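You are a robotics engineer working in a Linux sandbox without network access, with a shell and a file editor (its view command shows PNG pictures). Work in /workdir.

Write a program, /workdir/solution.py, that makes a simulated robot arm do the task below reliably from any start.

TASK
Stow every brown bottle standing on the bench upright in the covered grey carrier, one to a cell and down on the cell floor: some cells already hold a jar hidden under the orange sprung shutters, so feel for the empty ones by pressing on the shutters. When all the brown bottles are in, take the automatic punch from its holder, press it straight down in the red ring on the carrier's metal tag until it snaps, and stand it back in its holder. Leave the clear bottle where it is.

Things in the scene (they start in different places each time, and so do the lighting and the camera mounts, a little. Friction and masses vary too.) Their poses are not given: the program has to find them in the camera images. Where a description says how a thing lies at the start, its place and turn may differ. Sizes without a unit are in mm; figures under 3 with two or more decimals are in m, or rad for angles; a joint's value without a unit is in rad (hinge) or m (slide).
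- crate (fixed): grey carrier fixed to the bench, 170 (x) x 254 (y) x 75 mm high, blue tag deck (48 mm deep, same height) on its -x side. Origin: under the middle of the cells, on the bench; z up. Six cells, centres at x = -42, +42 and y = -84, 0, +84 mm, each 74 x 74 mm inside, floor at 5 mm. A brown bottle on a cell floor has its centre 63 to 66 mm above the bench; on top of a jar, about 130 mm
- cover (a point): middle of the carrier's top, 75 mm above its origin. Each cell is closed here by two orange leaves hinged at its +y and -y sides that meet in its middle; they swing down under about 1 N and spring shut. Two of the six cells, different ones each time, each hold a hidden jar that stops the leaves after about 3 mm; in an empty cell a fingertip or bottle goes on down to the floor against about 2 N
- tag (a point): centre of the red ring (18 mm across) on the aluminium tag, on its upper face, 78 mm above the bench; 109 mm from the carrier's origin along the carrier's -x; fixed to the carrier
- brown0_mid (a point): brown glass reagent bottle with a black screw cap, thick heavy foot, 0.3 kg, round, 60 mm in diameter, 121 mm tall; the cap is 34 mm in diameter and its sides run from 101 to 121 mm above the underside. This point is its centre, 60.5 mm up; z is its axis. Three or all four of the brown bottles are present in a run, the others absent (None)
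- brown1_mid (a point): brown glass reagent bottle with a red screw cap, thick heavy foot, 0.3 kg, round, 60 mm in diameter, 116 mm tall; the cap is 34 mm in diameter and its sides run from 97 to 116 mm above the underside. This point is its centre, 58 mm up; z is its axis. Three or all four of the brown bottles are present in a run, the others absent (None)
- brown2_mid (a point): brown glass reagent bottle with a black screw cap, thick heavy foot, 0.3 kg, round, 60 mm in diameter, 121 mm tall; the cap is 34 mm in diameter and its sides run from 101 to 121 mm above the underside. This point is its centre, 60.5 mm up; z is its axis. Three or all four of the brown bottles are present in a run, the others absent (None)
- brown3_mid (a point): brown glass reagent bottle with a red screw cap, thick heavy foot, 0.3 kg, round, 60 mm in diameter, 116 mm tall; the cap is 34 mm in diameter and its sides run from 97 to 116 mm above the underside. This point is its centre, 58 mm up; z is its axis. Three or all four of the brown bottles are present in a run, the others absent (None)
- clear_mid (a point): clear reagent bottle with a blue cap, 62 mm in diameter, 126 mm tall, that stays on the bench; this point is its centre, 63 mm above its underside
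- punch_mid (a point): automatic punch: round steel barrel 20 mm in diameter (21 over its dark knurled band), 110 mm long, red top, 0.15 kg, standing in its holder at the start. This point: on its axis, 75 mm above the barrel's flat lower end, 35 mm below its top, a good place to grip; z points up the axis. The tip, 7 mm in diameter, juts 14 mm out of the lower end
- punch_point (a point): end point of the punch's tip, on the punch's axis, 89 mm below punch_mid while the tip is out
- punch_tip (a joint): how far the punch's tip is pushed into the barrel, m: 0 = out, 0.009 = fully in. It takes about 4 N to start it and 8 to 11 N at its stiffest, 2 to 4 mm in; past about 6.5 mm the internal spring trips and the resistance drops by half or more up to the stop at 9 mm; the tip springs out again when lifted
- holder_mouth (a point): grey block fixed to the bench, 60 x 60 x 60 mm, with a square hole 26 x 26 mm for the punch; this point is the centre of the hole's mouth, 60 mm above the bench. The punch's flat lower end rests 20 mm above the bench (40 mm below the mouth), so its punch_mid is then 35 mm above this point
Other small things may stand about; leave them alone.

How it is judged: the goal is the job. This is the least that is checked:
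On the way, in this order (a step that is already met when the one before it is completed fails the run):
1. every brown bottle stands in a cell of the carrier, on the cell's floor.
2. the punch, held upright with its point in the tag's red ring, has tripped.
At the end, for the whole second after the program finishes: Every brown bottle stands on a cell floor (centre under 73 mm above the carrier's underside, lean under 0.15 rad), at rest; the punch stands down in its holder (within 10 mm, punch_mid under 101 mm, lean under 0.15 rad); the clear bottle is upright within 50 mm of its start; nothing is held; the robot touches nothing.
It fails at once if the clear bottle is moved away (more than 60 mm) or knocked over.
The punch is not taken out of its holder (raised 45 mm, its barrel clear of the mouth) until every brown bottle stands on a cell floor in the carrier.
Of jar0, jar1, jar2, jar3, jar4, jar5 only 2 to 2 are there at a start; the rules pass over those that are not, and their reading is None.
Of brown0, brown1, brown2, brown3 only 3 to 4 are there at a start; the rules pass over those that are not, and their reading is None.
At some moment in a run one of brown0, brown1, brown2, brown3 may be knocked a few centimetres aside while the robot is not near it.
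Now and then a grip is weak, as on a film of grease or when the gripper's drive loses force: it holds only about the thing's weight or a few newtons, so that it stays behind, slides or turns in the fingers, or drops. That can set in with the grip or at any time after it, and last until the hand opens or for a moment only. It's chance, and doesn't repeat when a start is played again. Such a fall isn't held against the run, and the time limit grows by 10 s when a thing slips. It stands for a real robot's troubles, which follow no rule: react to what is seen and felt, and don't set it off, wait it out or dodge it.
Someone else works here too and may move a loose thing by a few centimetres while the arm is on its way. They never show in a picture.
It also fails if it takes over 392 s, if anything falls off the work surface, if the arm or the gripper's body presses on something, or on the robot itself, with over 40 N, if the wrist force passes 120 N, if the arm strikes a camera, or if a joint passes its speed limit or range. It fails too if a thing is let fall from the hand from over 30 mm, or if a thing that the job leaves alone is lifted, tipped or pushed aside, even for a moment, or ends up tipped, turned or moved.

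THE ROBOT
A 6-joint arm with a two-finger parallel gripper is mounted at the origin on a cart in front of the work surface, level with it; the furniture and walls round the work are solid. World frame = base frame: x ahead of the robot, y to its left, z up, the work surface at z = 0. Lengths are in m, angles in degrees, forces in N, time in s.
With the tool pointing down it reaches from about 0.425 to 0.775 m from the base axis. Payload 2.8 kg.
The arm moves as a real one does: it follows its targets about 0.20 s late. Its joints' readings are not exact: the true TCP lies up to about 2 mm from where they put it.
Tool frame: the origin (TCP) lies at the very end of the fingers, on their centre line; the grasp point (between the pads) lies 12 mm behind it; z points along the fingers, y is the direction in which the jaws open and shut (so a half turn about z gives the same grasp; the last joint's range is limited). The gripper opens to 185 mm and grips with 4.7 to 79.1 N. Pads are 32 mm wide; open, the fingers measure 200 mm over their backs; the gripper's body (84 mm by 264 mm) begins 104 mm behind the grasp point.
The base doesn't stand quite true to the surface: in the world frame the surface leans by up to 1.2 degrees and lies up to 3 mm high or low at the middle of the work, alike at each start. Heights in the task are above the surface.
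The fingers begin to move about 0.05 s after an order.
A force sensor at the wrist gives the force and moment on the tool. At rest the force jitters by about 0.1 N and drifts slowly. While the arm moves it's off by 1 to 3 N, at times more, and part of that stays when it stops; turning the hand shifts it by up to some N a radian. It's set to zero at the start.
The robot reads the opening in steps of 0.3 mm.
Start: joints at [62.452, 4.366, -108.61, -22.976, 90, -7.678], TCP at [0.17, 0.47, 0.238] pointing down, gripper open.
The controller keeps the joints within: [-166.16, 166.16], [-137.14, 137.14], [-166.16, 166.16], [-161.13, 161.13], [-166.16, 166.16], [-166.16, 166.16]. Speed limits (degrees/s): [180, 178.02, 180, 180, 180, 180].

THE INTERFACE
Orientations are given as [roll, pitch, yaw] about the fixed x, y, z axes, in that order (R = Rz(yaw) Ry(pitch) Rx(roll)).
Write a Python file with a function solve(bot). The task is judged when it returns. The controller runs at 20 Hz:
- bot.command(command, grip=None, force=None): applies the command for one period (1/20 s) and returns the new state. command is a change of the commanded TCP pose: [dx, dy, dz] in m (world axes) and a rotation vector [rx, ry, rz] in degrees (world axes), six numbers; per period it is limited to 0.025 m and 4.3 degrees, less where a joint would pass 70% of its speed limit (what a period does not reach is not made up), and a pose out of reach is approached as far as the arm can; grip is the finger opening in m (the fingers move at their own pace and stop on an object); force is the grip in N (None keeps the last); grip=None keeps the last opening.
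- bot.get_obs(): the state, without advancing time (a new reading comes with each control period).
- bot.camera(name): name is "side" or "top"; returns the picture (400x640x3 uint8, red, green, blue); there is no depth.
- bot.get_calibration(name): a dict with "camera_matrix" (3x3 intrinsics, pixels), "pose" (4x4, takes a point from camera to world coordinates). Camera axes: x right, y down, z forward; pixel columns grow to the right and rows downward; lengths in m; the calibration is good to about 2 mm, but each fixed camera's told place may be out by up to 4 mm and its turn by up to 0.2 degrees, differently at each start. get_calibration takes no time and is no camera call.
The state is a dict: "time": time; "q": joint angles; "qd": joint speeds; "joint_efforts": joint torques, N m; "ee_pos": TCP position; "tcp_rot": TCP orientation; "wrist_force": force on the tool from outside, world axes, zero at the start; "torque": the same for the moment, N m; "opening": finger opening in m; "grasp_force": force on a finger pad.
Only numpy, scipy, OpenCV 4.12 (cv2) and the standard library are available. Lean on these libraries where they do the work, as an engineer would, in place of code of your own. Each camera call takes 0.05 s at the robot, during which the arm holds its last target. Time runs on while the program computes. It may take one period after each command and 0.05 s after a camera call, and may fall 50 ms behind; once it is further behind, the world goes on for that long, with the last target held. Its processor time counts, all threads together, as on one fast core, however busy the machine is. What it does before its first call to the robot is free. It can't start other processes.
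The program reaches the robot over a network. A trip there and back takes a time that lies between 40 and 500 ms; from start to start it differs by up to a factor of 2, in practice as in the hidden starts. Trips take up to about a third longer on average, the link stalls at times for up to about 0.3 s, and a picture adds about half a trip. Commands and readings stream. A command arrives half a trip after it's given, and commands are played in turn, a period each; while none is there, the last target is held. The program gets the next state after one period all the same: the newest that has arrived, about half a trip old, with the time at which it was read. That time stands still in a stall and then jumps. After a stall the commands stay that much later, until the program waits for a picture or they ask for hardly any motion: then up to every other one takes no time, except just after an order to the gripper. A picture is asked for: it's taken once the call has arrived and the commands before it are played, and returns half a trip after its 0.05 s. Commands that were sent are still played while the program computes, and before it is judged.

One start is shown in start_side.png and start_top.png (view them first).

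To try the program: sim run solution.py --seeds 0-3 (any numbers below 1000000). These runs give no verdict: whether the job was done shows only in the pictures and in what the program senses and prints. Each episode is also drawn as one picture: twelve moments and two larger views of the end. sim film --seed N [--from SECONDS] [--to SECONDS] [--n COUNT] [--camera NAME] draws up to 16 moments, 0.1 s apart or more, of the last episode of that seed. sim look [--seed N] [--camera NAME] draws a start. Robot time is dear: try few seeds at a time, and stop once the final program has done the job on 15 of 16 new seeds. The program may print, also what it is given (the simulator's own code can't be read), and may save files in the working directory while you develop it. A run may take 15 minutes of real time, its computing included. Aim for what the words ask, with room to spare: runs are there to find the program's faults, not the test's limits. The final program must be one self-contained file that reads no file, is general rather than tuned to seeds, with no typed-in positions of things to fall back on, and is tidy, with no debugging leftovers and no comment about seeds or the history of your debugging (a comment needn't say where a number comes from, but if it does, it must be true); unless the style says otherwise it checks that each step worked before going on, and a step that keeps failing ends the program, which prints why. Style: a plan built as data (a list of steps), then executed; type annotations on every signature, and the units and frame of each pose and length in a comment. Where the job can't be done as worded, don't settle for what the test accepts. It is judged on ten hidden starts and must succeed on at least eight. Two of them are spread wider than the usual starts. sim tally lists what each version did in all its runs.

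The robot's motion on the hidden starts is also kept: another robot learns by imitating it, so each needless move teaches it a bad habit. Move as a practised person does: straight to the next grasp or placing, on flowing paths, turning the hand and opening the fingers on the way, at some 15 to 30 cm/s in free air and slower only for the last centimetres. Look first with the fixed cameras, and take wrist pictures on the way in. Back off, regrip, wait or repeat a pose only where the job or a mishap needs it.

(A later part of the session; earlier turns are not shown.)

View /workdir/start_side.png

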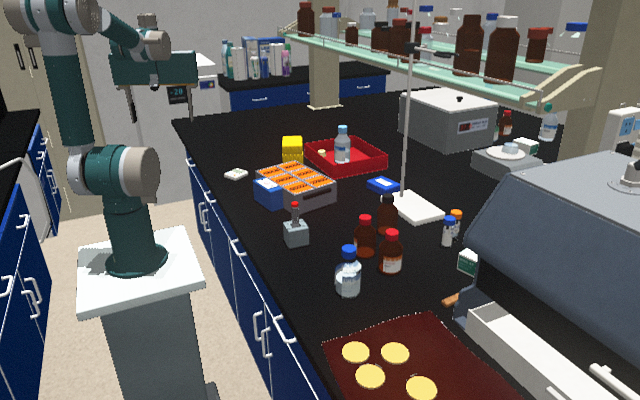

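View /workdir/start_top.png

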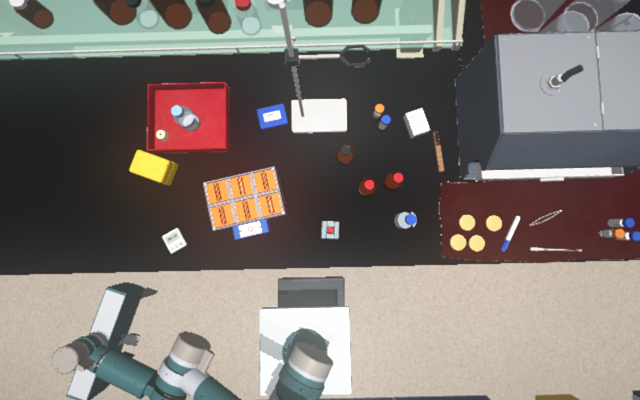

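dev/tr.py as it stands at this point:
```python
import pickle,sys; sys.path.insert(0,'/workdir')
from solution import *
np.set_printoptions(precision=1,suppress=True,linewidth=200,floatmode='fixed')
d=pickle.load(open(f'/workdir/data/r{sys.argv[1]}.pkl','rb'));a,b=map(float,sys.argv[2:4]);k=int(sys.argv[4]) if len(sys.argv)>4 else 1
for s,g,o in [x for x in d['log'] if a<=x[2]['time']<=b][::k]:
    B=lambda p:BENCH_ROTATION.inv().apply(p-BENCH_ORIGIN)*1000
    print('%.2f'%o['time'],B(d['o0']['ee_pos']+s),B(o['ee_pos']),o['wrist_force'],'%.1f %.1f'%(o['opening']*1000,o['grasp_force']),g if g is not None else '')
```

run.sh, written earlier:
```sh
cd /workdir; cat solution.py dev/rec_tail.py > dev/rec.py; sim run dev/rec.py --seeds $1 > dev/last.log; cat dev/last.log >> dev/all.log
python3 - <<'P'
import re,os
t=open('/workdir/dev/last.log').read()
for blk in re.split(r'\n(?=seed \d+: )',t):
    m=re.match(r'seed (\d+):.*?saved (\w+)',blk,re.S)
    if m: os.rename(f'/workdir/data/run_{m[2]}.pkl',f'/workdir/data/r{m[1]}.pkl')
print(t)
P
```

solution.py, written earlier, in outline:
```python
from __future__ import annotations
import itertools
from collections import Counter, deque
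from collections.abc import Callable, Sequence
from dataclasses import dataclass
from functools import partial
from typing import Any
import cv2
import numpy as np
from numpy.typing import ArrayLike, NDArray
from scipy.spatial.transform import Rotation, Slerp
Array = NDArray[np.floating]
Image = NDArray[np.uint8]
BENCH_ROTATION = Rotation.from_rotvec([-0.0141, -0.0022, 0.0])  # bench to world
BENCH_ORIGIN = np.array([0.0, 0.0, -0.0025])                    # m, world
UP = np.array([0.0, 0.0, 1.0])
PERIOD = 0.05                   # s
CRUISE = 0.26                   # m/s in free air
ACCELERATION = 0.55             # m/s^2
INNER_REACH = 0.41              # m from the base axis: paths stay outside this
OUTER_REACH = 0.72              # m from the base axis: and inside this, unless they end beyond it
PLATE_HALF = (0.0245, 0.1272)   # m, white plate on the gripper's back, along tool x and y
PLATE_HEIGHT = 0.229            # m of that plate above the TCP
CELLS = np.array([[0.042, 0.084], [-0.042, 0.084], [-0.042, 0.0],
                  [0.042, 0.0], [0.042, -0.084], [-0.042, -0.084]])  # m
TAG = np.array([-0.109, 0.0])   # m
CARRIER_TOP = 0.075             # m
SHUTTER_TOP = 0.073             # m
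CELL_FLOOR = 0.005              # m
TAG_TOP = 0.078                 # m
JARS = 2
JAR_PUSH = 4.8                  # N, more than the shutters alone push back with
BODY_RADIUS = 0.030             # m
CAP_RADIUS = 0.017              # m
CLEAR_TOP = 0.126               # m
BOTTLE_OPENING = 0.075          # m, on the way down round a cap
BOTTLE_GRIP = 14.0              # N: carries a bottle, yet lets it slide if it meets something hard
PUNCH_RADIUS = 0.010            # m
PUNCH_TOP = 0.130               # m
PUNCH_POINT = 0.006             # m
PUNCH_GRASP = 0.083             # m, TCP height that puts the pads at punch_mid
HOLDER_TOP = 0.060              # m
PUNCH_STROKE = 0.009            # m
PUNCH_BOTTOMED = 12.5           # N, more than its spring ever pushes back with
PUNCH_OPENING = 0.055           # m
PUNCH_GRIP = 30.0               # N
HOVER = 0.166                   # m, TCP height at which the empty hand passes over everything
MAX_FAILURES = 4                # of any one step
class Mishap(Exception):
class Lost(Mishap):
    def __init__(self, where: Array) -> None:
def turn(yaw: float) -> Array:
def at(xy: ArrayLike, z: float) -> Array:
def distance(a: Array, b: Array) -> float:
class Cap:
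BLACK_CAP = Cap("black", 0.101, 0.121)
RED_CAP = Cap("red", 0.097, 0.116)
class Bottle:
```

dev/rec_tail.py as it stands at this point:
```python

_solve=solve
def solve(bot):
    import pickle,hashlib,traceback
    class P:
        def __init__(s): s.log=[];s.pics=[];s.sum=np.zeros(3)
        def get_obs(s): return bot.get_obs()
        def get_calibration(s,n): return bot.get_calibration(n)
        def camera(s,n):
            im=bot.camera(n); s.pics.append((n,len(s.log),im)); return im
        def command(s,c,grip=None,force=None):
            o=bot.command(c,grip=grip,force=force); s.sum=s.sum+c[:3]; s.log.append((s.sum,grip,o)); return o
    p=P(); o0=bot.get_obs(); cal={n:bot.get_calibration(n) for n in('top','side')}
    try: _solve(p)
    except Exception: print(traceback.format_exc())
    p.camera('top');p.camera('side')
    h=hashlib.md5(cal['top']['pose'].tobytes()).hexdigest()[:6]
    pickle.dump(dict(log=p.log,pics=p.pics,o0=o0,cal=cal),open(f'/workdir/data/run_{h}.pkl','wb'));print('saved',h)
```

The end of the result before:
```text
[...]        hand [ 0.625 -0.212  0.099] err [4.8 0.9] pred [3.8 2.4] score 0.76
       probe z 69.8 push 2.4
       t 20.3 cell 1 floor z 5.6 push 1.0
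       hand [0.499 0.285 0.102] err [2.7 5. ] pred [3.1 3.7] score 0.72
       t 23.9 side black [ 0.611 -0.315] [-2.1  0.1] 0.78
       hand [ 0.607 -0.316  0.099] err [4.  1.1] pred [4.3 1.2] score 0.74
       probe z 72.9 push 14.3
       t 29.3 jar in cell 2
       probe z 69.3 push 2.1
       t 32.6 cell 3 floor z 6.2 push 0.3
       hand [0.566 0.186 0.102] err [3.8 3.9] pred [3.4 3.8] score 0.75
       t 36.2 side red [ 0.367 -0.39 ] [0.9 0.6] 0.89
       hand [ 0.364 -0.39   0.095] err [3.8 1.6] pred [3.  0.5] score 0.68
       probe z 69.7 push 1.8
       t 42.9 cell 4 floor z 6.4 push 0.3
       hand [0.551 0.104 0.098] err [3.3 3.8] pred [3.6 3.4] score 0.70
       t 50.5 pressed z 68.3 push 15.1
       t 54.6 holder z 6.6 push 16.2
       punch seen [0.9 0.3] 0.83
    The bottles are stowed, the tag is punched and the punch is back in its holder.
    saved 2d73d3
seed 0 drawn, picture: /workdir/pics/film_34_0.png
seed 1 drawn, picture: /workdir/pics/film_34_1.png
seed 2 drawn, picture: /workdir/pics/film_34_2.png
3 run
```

```bash
cd /workdir; cat > dev/t6.py <<'E'
import pickle,sys,time; sys.path.insert(0,'/workdir')
from solution import *
np.set_printoptions(precision=1,suppress=True,linewidth=200)
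class B:
    def __init__(s,d): s.d=d
    def get_calibration(s,n): return s.d['cal'][n]
tiles=[]
for s in sys.argv[1:]:
    d=pickle.load(open(f'/workdir/data/r{s}.pkl','rb'));top=Camera.from_robot(B(d),'top')
    c,yaw=find_carrier(top,d['pics'][0][2]);im=d['pics'][-2][2]
    x,y=np.meshgrid(np.arange(.14,-.14,-.0007),np.arange(.14,-.14,-.0007),indexing='ij')
    P=np.stack([x,y],-1)@turn(yaw).T+c
    r=cv2.remap(im,top.project(np.dstack([P,0*x+.118])).astype(np.float32),None,2)[...,::-1].copy()
    f=im.astype(np.float32);red=np.minimum(f[...,0]-f[...,1],3*(125-f[...,1])).clip(-10)
    out=[]
    for k,cell in enumerate(CELLS):
        cv2.circle(r,tuple(((.14-cell[::-1])/.0007).round().astype(int).tolist()),24,(0,255,0),1)
        p=c+turn(yaw)@cell
        best=max((locate_bottle(top,red,cap,p,3,.005)[::-1] for cap in(RED_CAP,BLACK_CAP)),key=lambda t:t[0])
        if best[0]>.45: out.append(f'{k}:{(best[1]-p)@turn(yaw)*1000}({best[0]:.2f})')
    print(s,*out);tiles.append(r)
while len(tiles)%4: tiles.append(0*r)
cv2.imwrite('/workdir/pics/a.png',np.vstack([np.hstack(tiles[i:i+4]) for i in range(0,len(tiles),4)]))
E
python3 dev/t6.py 0 1 2 3; sim film --seed 1 --from 52 --to 55 --n 4 --camera side
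```

View /workdir/pics/a.png

```text
0 0:[2.  5.7](0.76) 1:[-0.3  6.5](0.87) 3:[-2.8  3.3](0.71) 5:[-2.7  2.7](0.80)
1 0:[1.8 3.3](0.74) 2:[-5.3  3.7](0.74) 3:[-0.5  4.3](0.82) 5:[-2.1  4.2](0.81)
2 0:[0.3 5.2](0.84) 1:[1.3 4.5](0.77) 3:[-0.4  1.7](0.71) 4:[-0.3  2. ](0.89)
3 1:[-1.5  4.9](0.73) 3:[-2.5  5.5](0.87) 4:[0.7 3.4](0.90) 5:[-2.6  1.8](0.49)
picture: /workdir/pics/part_1_1.png
```

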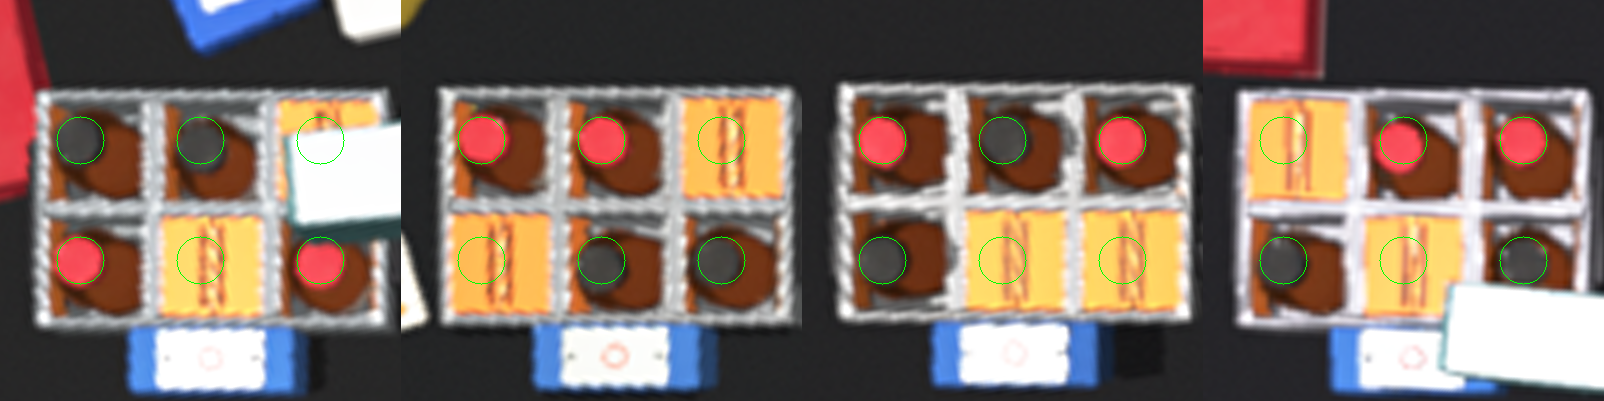

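View /workdir/pics/part_1_1.png

```bash
cd /workdir; python3 dev/tr.py 1 52.3 59 2; python3 dev/tr.py 1 16 21 3
```

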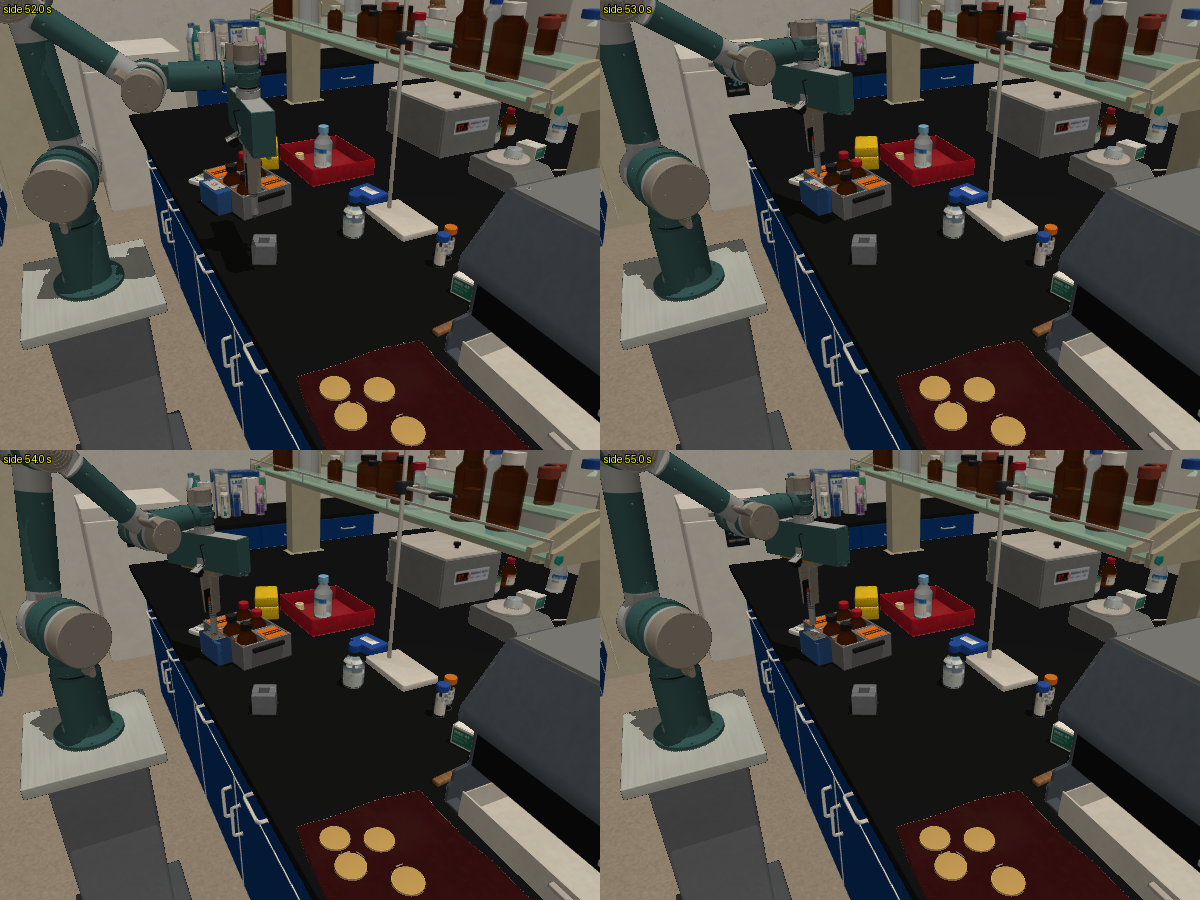

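```text
52.30 [397.4 141.4 197.1] [405.7  26.0 187.3] [-4.2 -0.7 -0.7] 19.3 30.0 
52.39 [395.5 167.2 198.9] [404.0  49.5 189.1] [-3.4  0.1 -1.3] 19.3 30.0 
52.50 [393.5 193.0 199.7] [402.3  77.3 192.6] [-4.3 -0.1 -0.7] 19.3 30.0 
52.60 [391.7 216.7 197.9] [400.7 102.9 195.2] [-4.5 -1.5 -1.4] 19.3 30.0 
52.70 [390.4 234.4 193.3] [398.8 128.6 197.0] [-3.9 -0.3 -0.9] 19.3 30.0 
52.80 [389.6 245.4 186.2] [397.0 154.2 198.8] [-2.7 -0.8 -0.9] 19.3 30.0 
52.90 [389.2 250.5 176.8] [395.3 179.7 199.8] [-3.1  0.4 -0.1] 19.3 30.0 
53.00 [389.1 251.0 165.6] [392.4 202.8 197.9] [-3.4  0.4 -0.9] 19.3 30.0 
53.08 [389.1 251.0 159.5] [390.8 219.1 194.8] [-3.1  0.8 -1.6] 19.3 30.0 
53.20 [389.1 251.0 156.8] [389.8 235.7 188.3] [-2.9 -0.4 -2.2] 19.3 30.0 
53.30 [389.1 251.0 154.4] [392.0 245.0 182.6] [-2.0  0.2  0.3] 19.3 30.0 
53.38 [389.1 251.0 151.9] [392.0 248.3 175.1] [-2.2 -0.2 -1.4] 19.3 30.0 
53.50 [389.1 251.0 149.4] [390.9 249.6 165.5] [-2.4 -0.5 -2.0] 19.3 30.0 
53.60 [389.1 251.0 146.9] [390.6 250.4 160.9] [-2.1 -1.0 -1.5] 19.3 30.0 
53.70 [389.1 251.0 144.4] [390.3 251.0 157.5] [-1.9 -0.8 -1.2] 19.3 30.0 
53.76 [389.1 251.0 142.9] [390.3 251.3 156.0] [-2.9 -0.9  3.1] 19.3 30.0 
53.90 [389.1 251.0 142.9] [390.6 251.9 152.7] [-2.6 -2.2  6.9] 19.3 30.0 
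54.00 [389.1 251.0 142.9] [390.8 252.0 150.4] [-2.4 -2.0  7.1] 19.3 30.0 
54.10 [389.1 251.0 142.9] [390.3 251.9 147.6] [-2.2 -2.2  3.7] 19.3 30.0 
54.20 [389.1 251.0 143.7] [391.3 252.4 147.1] [-3.8 -1.5 14.5] 19.3 30.0 
54.27 [389.1 251.0 149.0] [391.7 252.6 147.0] [-4.3 -1.6 16.0] 19.3 30.0 
54.40 [389.1 251.0 159.9] [391.9 252.6 146.9] [-4.6 -1.9 17.1] 19.3 30.0 
54.49 [389.2 249.8 175.1] [391.9 252.7 146.9] [-4.8 -2.0 16.9] 19.3 30.0 
54.60 [389.7 244.2 187.2] [391.6 252.5 146.8] [-3.7 -1.6 21.2] 19.3 30.0 
54.69 [390.4 234.0 195.9] [388.6 251.1 147.4] [-2.4  0.4  1.3] 19.3 30.0 
54.80 [391.6 218.3 201.5] [386.6 250.2 154.8] [-2.2 -0.2  2.3] 19.3 30.0 
54.90 [393.3 196.2 203.2] [386.3 249.6 167.0] [-2.5 -0.7 -1.4] 19.3 30.0 
54.99 [395.2 170.7 200.9] [386.7 246.2 178.1] [-2.7  0.3 -0.3] 19.3 30.0 
55.10 [397.1 145.2 196.9] [387.8 236.6 188.6] [-3.4  0.2 -0.7] 19.3 30.0 
55.18 [399.1 119.8 192.7] [389.6 225.0 194.8] [-4.0 -0.2 -2.1] 19.3 30.0 
55.30 [401.0  94.4 188.6] [394.8 203.0 201.7] [-1.5  0.2  0.5] 19.3 30.0 
55.39 [402.9  69.0 184.4] [396.0 181.3 200.6] [-3.2 -0.5 -0.2] 19.3 30.0 
55.50 [404.8  43.5 180.3] [396.5 154.0 196.1] [-3.5 -1.0 -1.5] 19.3 30.0 
55.59 [406.8  18.1 176.1] [398.4 131.0 192.7] [-3.0 -0.4 -0.7] 19.3 30.0 
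55.70 [408.7  -7.3 172.0] [400.7 103.6 188.4] [-2.8 -0.8 -1.9] 19.3 30.0 
55.80 [410.6 -32.7 167.6] [402.7  78.3 184.3] [-3.4 -1.5 -0.8] 19.3 30.0 
55.90 [412.3 -55.8 163.0] [404.6  53.8 180.7] [-4.1 -0.0 -2.2] 19.3 30.0 
56.00 [413.7 -73.4 158.9] [406.9  30.2 178.4] [-4.0  0.3 -0.7] 19.3 30.0 
56.08 [414.6 -85.5 154.9] [408.7   9.9 175.5] [-3.6 -0.2 -1.4] 19.3 30.0 
56.21 [415.1 -91.7 150.3] [411.2 -21.0 170.1] [-3.7 -1.5 -1.4] 19.3 30.0 
56.29 [415.1 -91.8 142.3] [412.6 -40.3 166.4] [-4.5 -1.5 -1.5] 19.3 30.0 
56.40 [415.1 -91.8 137.4] [413.9 -61.3 161.7] [-4.6 -1.0 -1.0] 19.3 30.0 
56.49 [415.1 -91.8 133.0] [414.8 -74.6 158.0] [-4.7 -1.2 -1.7] 19.3 30.0 
56.60 [415.1 -91.8 128.5] [415.8 -84.5 152.9] [-4.9 -1.4 -1.0] 19.3 30.0 
56.70 [415.1 -91.8 124.0] [415.5 -88.3 146.2] [-4.6  0.2 -1.8] 19.3 30.0 
56.79 [415.1 -91.8 119.5] [415.2 -89.6 140.7] [-4.6  0.1 -1.5] 19.3 30.0 
56.90 [415.1 -91.8 115.1] [415.3 -90.5 135.6] [-4.5  0.4 -0.7] 19.3 30.0 
56.98 [415.1 -91.8 110.6] [415.4 -90.9 132.3] [-4.6  0.0 -1.2] 19.3 30.0 
57.08 [415.1 -91.8 106.1] [415.4 -91.2 127.7] [-4.6  0.5 -1.2] 19.3 30.0 
57.19 [415.1 -91.8 101.7] [415.4 -91.4 122.5] [-4.6  1.0 -1.6] 19.3 30.0 
57.27 [415.1 -91.8  97.2] [415.3 -91.5 119.1] [-4.8  0.9 -1.8] 19.3 30.0 
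57.39 [415.1 -91.8  92.7] [415.3 -91.5 113.5] [-4.9  0.0 -1.1] 19.3 30.0 
57.49 [415.1 -91.8  88.2] [415.3 -91.5 109.0] [-5.1  0.4 -1.0] 19.3 30.0 
57.60 [415.1 -91.8  83.8] [415.4 -91.4 104.2] [-4.9  0.3 -1.3] 19.3 30.0 
57.70 [415.1 -91.8  81.2] [415.4 -91.4  99.7] [-4.9  0.5 -1.3] 19.3 30.0 
57.81 [415.1 -91.8  81.2] [415.3 -91.4  94.8] [-4.3  0.4 -1.2] 19.3 30.0 
57.90 [415.1 -91.8  81.2] [415.3 -91.4  90.7] [-4.8  0.7 -1.1] 19.3 30.0 
58.00 [415.1 -91.8  81.2] [415.2 -91.4  86.3] [-5.1  0.5 -1.7] 19.3 30.0 
58.11 [415.1 -91.8  81.2] [416.8 -91.9  84.8] [-7.6  1.4 15.8] 19.3 30.0 0.055
58.19 [415.1 -91.8  81.2] [417.7 -92.3  84.8] [-8.3  2.0 18.1] 19.3 30.0 
58.27 [415.1 -91.8  81.2] [418.1 -92.4  84.8] [-8.3  2.1 18.9] 19.3 30.0 
58.41 [415.1 -91.8  81.2] [416.8 -91.9  83.3] [-4.2  0.3  0.7] 29.6 0.0 
58.49 [415.1 -91.8  83.8] [416.1 -91.6  82.5] [-5.0  0.3  0.3] 44.3 0.0 
58.60 [415.1 -91.8  91.1] [416.1 -91.6  82.5] [-4.8  0.4  0.5] 54.0 0.0 
58.70 [415.1 -91.8 103.8] [416.1 -91.6  82.5] [-4.5  0.2  0.7] 54.9 0.0 
58.80 [415.1 -91.8 121.8] [414.7 -91.1  81.4] [-4.3  0.5  0.0] 54.9 0.0 
58.90 [415.1 -91.8 142.9] [411.5 -89.9  81.3] [-4.8  0.9 -1.1] 54.9 0.0 
59.00 [415.1 -91.8 159.1] [410.9 -89.7  87.7] [-4.9  0.1 -1.0] 54.9 0.0 
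16.40 [ 532.2 -241.5   99.0] [ 532.4 -241.1  100.7] [-5.1  0.9 -0.1] 47.1 0.0 
16.56 [ 532.2 -241.5   99.8] [ 532.7 -241.3  100.5] [-5.4  0.9  0.7] 32.8 13.6 
16.71 [ 532.1 -241.0  110.0] [ 532.7 -241.3  100.4] [-5.7  1.0  2.4] 32.8 13.6 
16.82 [ 530.5 -230.9  127.4] [ 532.8 -241.3  100.4] [-6.0  0.9  3.3] 32.8 13.6 
17.00 [ 526.3 -204.9  144.1] [ 531.6 -240.7  100.5] [-3.6 -0.2  4.0] 32.8 13.7 
17.15 [ 520.5 -168.8  157.1] [ 527.6 -238.0  108.2] [-5.3  0.9 -4.3] 32.8 13.8 
17.30 [ 514.6 -131.4  166.2] [ 529.3 -228.7  128.2] [-4.9  1.4 -5.8] 32.1 13.9 
17.43 [508.5 -93.4 173.1] [ 529.3 -208.0  145.8] [-4.7 -0.5 -2.6] 32.1 14.0 
17.60 [502.5 -55.4 179.1] [ 523.5 -170.0  160.0] [-5.3  0.4 -2.4] 32.1 14.0 
17.75 [496.4 -17.4 185.2] [ 517.9 -132.7  169.5] [-5.1  0.6 -2.1] 32.1 14.0 
17.90 [490.3  20.7 191.3] [512.0 -94.6 176.6] [-3.9  0.8 -2.7] 32.1 14.0 
18.05 [484.2  58.7 197.3] [505.9 -56.3 182.8] [-3.8  0.6 -2.8] 32.1 14.0 
18.21 [478.2  96.8 203.4] [499.6 -15.8 189.2] [-3.8  0.4 -2.9] 32.1 14.0 
18.33 [472.1 134.8 209.4] [494.6  16.1 194.2] [-2.6  0.0 -3.1] 32.1 14.0 
18.50 [466.0 172.8 215.5] [485.4  58.6 198.4] [-4.4 -0.2 -2.5] 32.1 14.0 
18.66 [460.0 210.9 221.4] [478.0  98.7 203.6] [-3.4 -0.9 -3.2] 32.1 14.0 
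18.81 [453.9 249.2 225.6] [472.1 136.6 210.6] [-3.2 -0.7 -3.1] 32.1 14.0 
18.96 [447.7 287.7 226.0] [466.5 174.6 218.8] [-2.9 -0.5 -2.9] 32.1 14.0 
19.08 [442.4 321.0 219.7] [461.4 206.2 223.6] [-2.4 -1.3 -3.2] 32.1 14.0 
19.26 [439.4 339.8 206.9] [454.5 250.7 228.4] [-1.8 -1.6 -2.9] 32.1 14.0 
19.40 [438.3 346.4 189.1] [449.1 286.3 228.4] [-1.5 -1.0 -2.2] 32.1 14.0 
19.56 [438.3 346.6 178.5] [442.2 317.9 220.1] [-2.4 -0.3 -3.1] 32.1 14.0 
19.70 [438.3 346.6 174.0] [440.7 336.7 208.6] [-3.0 -0.7 -2.8] 32.1 14.0 
19.82 [438.3 346.6 169.5] [441.2 345.0 197.1] [-0.8 -0.2 -2.6] 32.1 14.0 
19.99 [438.3 346.6 167.5] [439.7 346.6 183.2] [-2.0 -0.8 -3.4] 32.1 14.0 
20.16 [438.3 346.6 167.5] [440.6 347.9 177.9] [-3.3 -0.9 11.9] 32.1 14.0 
20.30 [438.3 346.6 173.4] [443.2 348.7 177.4] [-3.7 -5.1 23.8] 32.1 14.1 
20.44 [438.8 344.0 189.6] [444.2 349.2 177.2] [-3.2 -5.6 27.0] 32.1 14.0 
20.61 [440.8 334.1 199.0] [443.8 348.9 176.9] [-2.8 -5.9 26.8] 32.1 14.1 
20.76 [444.6 314.9 198.8] [438.0 345.3 177.7] [-2.2 -1.3 -4.2] 32.1 14.0 
20.90 [450.0 287.4 196.4] [437.6 342.4 188.7] [-2.4 -1.1 -2.8] 32.1 14.0
```

```bash
cd /workdir; python3 - <<'E'
s=open('dev/rec_tail.py').read()
s=s.replace("def __init__(s): s.log=[];","def __init__(s): s.k=0;s.n=None;s.log=[];")
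s=s.replace("            o=bot.command(c,grip=grip,force=force);","""            if grip==0: s.k+=1; s.n=None; s.z0=s.sum[2]; s.w=.038 if force<20 else .024
            if s.k in DROP and s.n is None and s.sum[2]>s.z0+.003 and grip is None: s.n=0
            if s.k in DROP and s.n is not None:
                s.n+=1
                if s.n==DROP[s.k]: grip=s.w+.004; print('   TEST DROP at',(o0['ee_pos']+s.sum).round(3))
                if s.n==DROP[s.k]+6 and grip is None: grip=0.
            o=bot.command(c,grip=grip,force=force);""")
open('dev/rec_tail.py','w').write(s)
s=open('dev/run.sh').read()
s=s.replace("cat solution.py dev/rec_tail.py > dev/rec.py;",'(cat solution.py; echo "DROP={$2}"; cat dev/rec_tail.py) > dev/rec.py;')
open('dev/run.sh','w').write(s)
E
cat > dev/fin.py <<'E'
import pickle,sys,cv2,numpy as np
t=[]
for s in sys.argv[1:]:
    d=pickle.load(open(f'/workdir/data/r{s}.pkl','rb'))
    t.append(np.vstack([cv2.resize(d['pics'][-2][2][130:280,180:400,::-1],None,fx=2.5,fy=2.5,interpolation=2),cv2.resize(d['pics'][-1][2][130:280,200:420,::-1],None,fx=2.5,fy=2.5,interpolation=2)]))
while len(t)%3: t.append(0*t[0])
cv2.imwrite('/workdir/pics/a.png',np.vstack([np.hstack(t[i:i+3]) for i in range(0,len(t),3)]))
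E
for p in "4 1:18,2:34" "5 1:24,2:40" "6 1:30" "7 1:36" "8 1:27" "9 1:42"; do bash dev/run.sh $p | grep -v "hand \|probe\|drawn\|saved\|1 run"; done; python3 dev/fin.py 4 5 6 7 8 9
```

View /workdir/pics/a.png

```text
seed 4: ran (75.28 s)
  peaks (forces smoothed over 0.04 s; joint_speed as a share of its limit): {'wrist_N': 94.33, 'joint_speed': 0.33}
  printed:
    carrier [0.682 0.194] 349 punch [ 0.491 -0.024] clear [ 0.607 -0.238] [('red', [0.486, -0.222]), ('black', [0.554, -0.146]), ('black', [0.459, -0.374])]
       t 3.9 side black [ 0.554 -0.146] [-0.4  2.6] 0.52
       TEST DROP at [ 0.608 -0.024  0.2  ]
    Could not stow bottle 1: it slipped out of the fingers near [0.643 0.047 0.212].
       t 14.3 side black [ 0.594 -0.045] [-1.1  1.8] 0.62
    Could not stow bottle 1: it slipped out of the fingers near [ 0.595 -0.046  0.123].
       lost, side [ 0.589 -0.046] 0.64
       t 18.2 side black [ 0.589 -0.046] [-0.5 -0.7] 0.64
       TEST DROP at [ 0.592 -0.046  0.163]
    Could not pick up bottle 1: the fingers closed to 19 mm, not 34.
       t 27.3 side black [ 0.592 -0.046] [-2.1  0. ] 0.63
       t 32.2 jar in cell 0
       t 35.5 cell 1 floor z 6.2 push 0.6
       t 38.8 side red [ 0.486 -0.222] [ 0.1 -0.1] 0.83
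       t 45.7 cell 2 floor z 6.4 push 0.9
       t 49.3 side black [ 0.459 -0.374] [ 0.6 -0.4] 0.71
    Could not stow bottle 3: it slipped out of the fingers near [ 0.459 -0.373  0.128].
       lost, side [ 0.459 -0.375] 0.72
       t 53.3 side black [ 0.459 -0.375] [0.1 0.2] 0.72
       t 60.9 cell 3 floor z 6.2 push 0.5
       t 67.9 pressed z 68.4 push 13.5
       t 71.6 holder z 6.6 push 3.9
       punch seen [ 0.1 -0.5] 0.87
    The bottles are stowed, the tag is punched and the punch is back in its holder.

seed 5: ran (13.44 s)
  peaks (forces smoothed over 0.04 s; joint_speed as a share of its limit): {'wrist_N': 5.05, 'joint_speed': 0.36}
  printed:
    carrier [0.665 0.259] 354 punch [0.508 0.01 ] clear [ 0.462 -0.354] [('red', [0.702, -0.019]), ('red', [0.62, -0.34]), ('black', [0.53, -0.257]), ('black', [0.622, -0.19])]
       t 4.0 side red [ 0.702 -0.019] [-2.1 -2. ] 0.69
       TEST DROP at [0.708 0.155 0.212]
    Could not stow bottle 1: it slipped out of the fingers near [0.713 0.238 0.218].
    Stopping: a bottle is not standing on the bench.

seed 6: ran (72.25 s)
  peaks (forces smoothed over 0.04 s; joint_speed as a share of its limit): {'wrist_N': 101.68, 'joint_speed': 0.29}; upsets: ['brown0 knocked at 21.8 s']
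  printed:
    carrier [0.533 0.14 ] 357 punch [ 0.435 -0.116] clear [ 0.512 -0.375] [('red', [0.569, -0.279]), ('red', [0.703, -0.039]), ('black', [0.598, -0.193]), ('black', [0.562, -0.104])]
       t 3.8 side black [ 0.562 -0.104] [ 0.7 -0.3] 0.84
    Could not stow bottle 1: it slipped out of the fingers near [ 0.56  -0.102  0.124].
       lost, side [ 0.561 -0.1  ] 0.85
       TEST DROP at [ 0.559 -0.097  0.167]
       t 7.9 side black [ 0.561 -0.1  ] [-0.2 -0.5] 0.85
    Could not pick up bottle 1: the fingers closed to 1 mm, not 34.
       t 17.1 side black [ 0.56 -0.1 ] [ 0.6 -0.4] 0.84
       t 23.6 cell 0 floor z 6.3 push 0.5
       top: moved [ 0.598 -0.193] [ 0.612 -0.132]
       t 26.0 side red [ 0.703 -0.04 ] [ 0.2 -1.6] 0.68
    Could not stow bottle 2: it slipped out of the fingers near [ 0.695 -0.039  0.124].
       lost, side [ 0.698 -0.04 ] 0.65
       t 30.1 side red [ 0.698 -0.04 ] [ 0.1 -0.4] 0.66
       t 36.4 cell 1 floor z 7.0 push 0.6
       t 39.4 side black [ 0.612 -0.132] [1.1 1.6] 0.57
       t 44.1 jar in cell 2
       t 47.2 cell 3 floor z 6.2 push 0.4
       t 50.1 side red [ 0.569 -0.279] [0.4 3.3] 0.74
       t 54.9 jar in cell 4
       t 58.0 cell 5 floor z 6.5 push -0.1
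       t 64.7 pressed z 68.3 push 14.0
       t 68.4 holder z 6.7 push 14.7
       punch seen [ 1.1 -0.4] 0.92
    The bottles are stowed, the tag is punched and the punch is back in its holder.

seed 7: ran (14.46 s)
  peaks (forces smoothed over 0.04 s; joint_speed as a share of its limit): {'wrist_N': 6.32, 'joint_speed': 0.26}
  printed:
    carrier [0.618 0.117] 353 punch [ 0.512 -0.147] clear [ 0.576 -0.371] [('red', [0.589, -0.276]), ('red', [0.385, -0.425]), ('black', [0.491, -0.251])]
       t 4.2 side black [ 0.491 -0.251] [ 1.7 -0.6] 0.51
       TEST DROP at [0.592 0.003 0.248]
    Could not stow bottle 1: it slipped out of the fingers near [0.623 0.075 0.237].
    Stopping: a bottle is not standing on the bench.

seed 8: ran (12.93 s)
  peaks (forces smoothed over 0.04 s; joint_speed as a share of its limit): {'wrist_N': 5.5, 'joint_speed': 0.26}; upsets: ['brown0 was moved 16 mm at 3.5 s']
  printed:
    carrier [0.65  0.153] 7 punch [0.45 0.02] clear [ 0.549 -0.228] [('red', [0.648, -0.243]), ('black', [0.559, -0.058]), ('black', [0.535, -0.343])]
       t 3.5 side black [ 0.559 -0.058] [ 9.6 12.4] 0.72
       TEST DROP at [0.629 0.113 0.232]
    Could not stow bottle 1: it slipped out of the fingers near [0.658 0.184 0.226].
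    Stopping: a bottle is not standing on the bench.

seed 9: ran (13.85 s)
  peaks (forces smoothed over 0.04 s; joint_speed as a share of its limit): {'wrist_N': 4.78, 'joint_speed': 0.26}; upsets: ['brown0 was moved 22 mm at 5.0 s']
  printed:
    carrier [0.598 0.188] 7 punch [ 0.597 -0.032] clear [ 0.689 -0.158] [('red', [0.648, -0.316]), ('red', [0.536, -0.159]), ('black', [0.507, -0.307]), ('black', [0.398, -0.254])]
       t 3.8 side red [ 0.536 -0.159] [0.5 1.8] 0.84
       TEST DROP at [0.609 0.253 0.217]
    Could not stow bottle 1: it slipped out of the fingers near [0.627 0.272 0.189].
    Stopping: a bottle is not standing on the bench.
```

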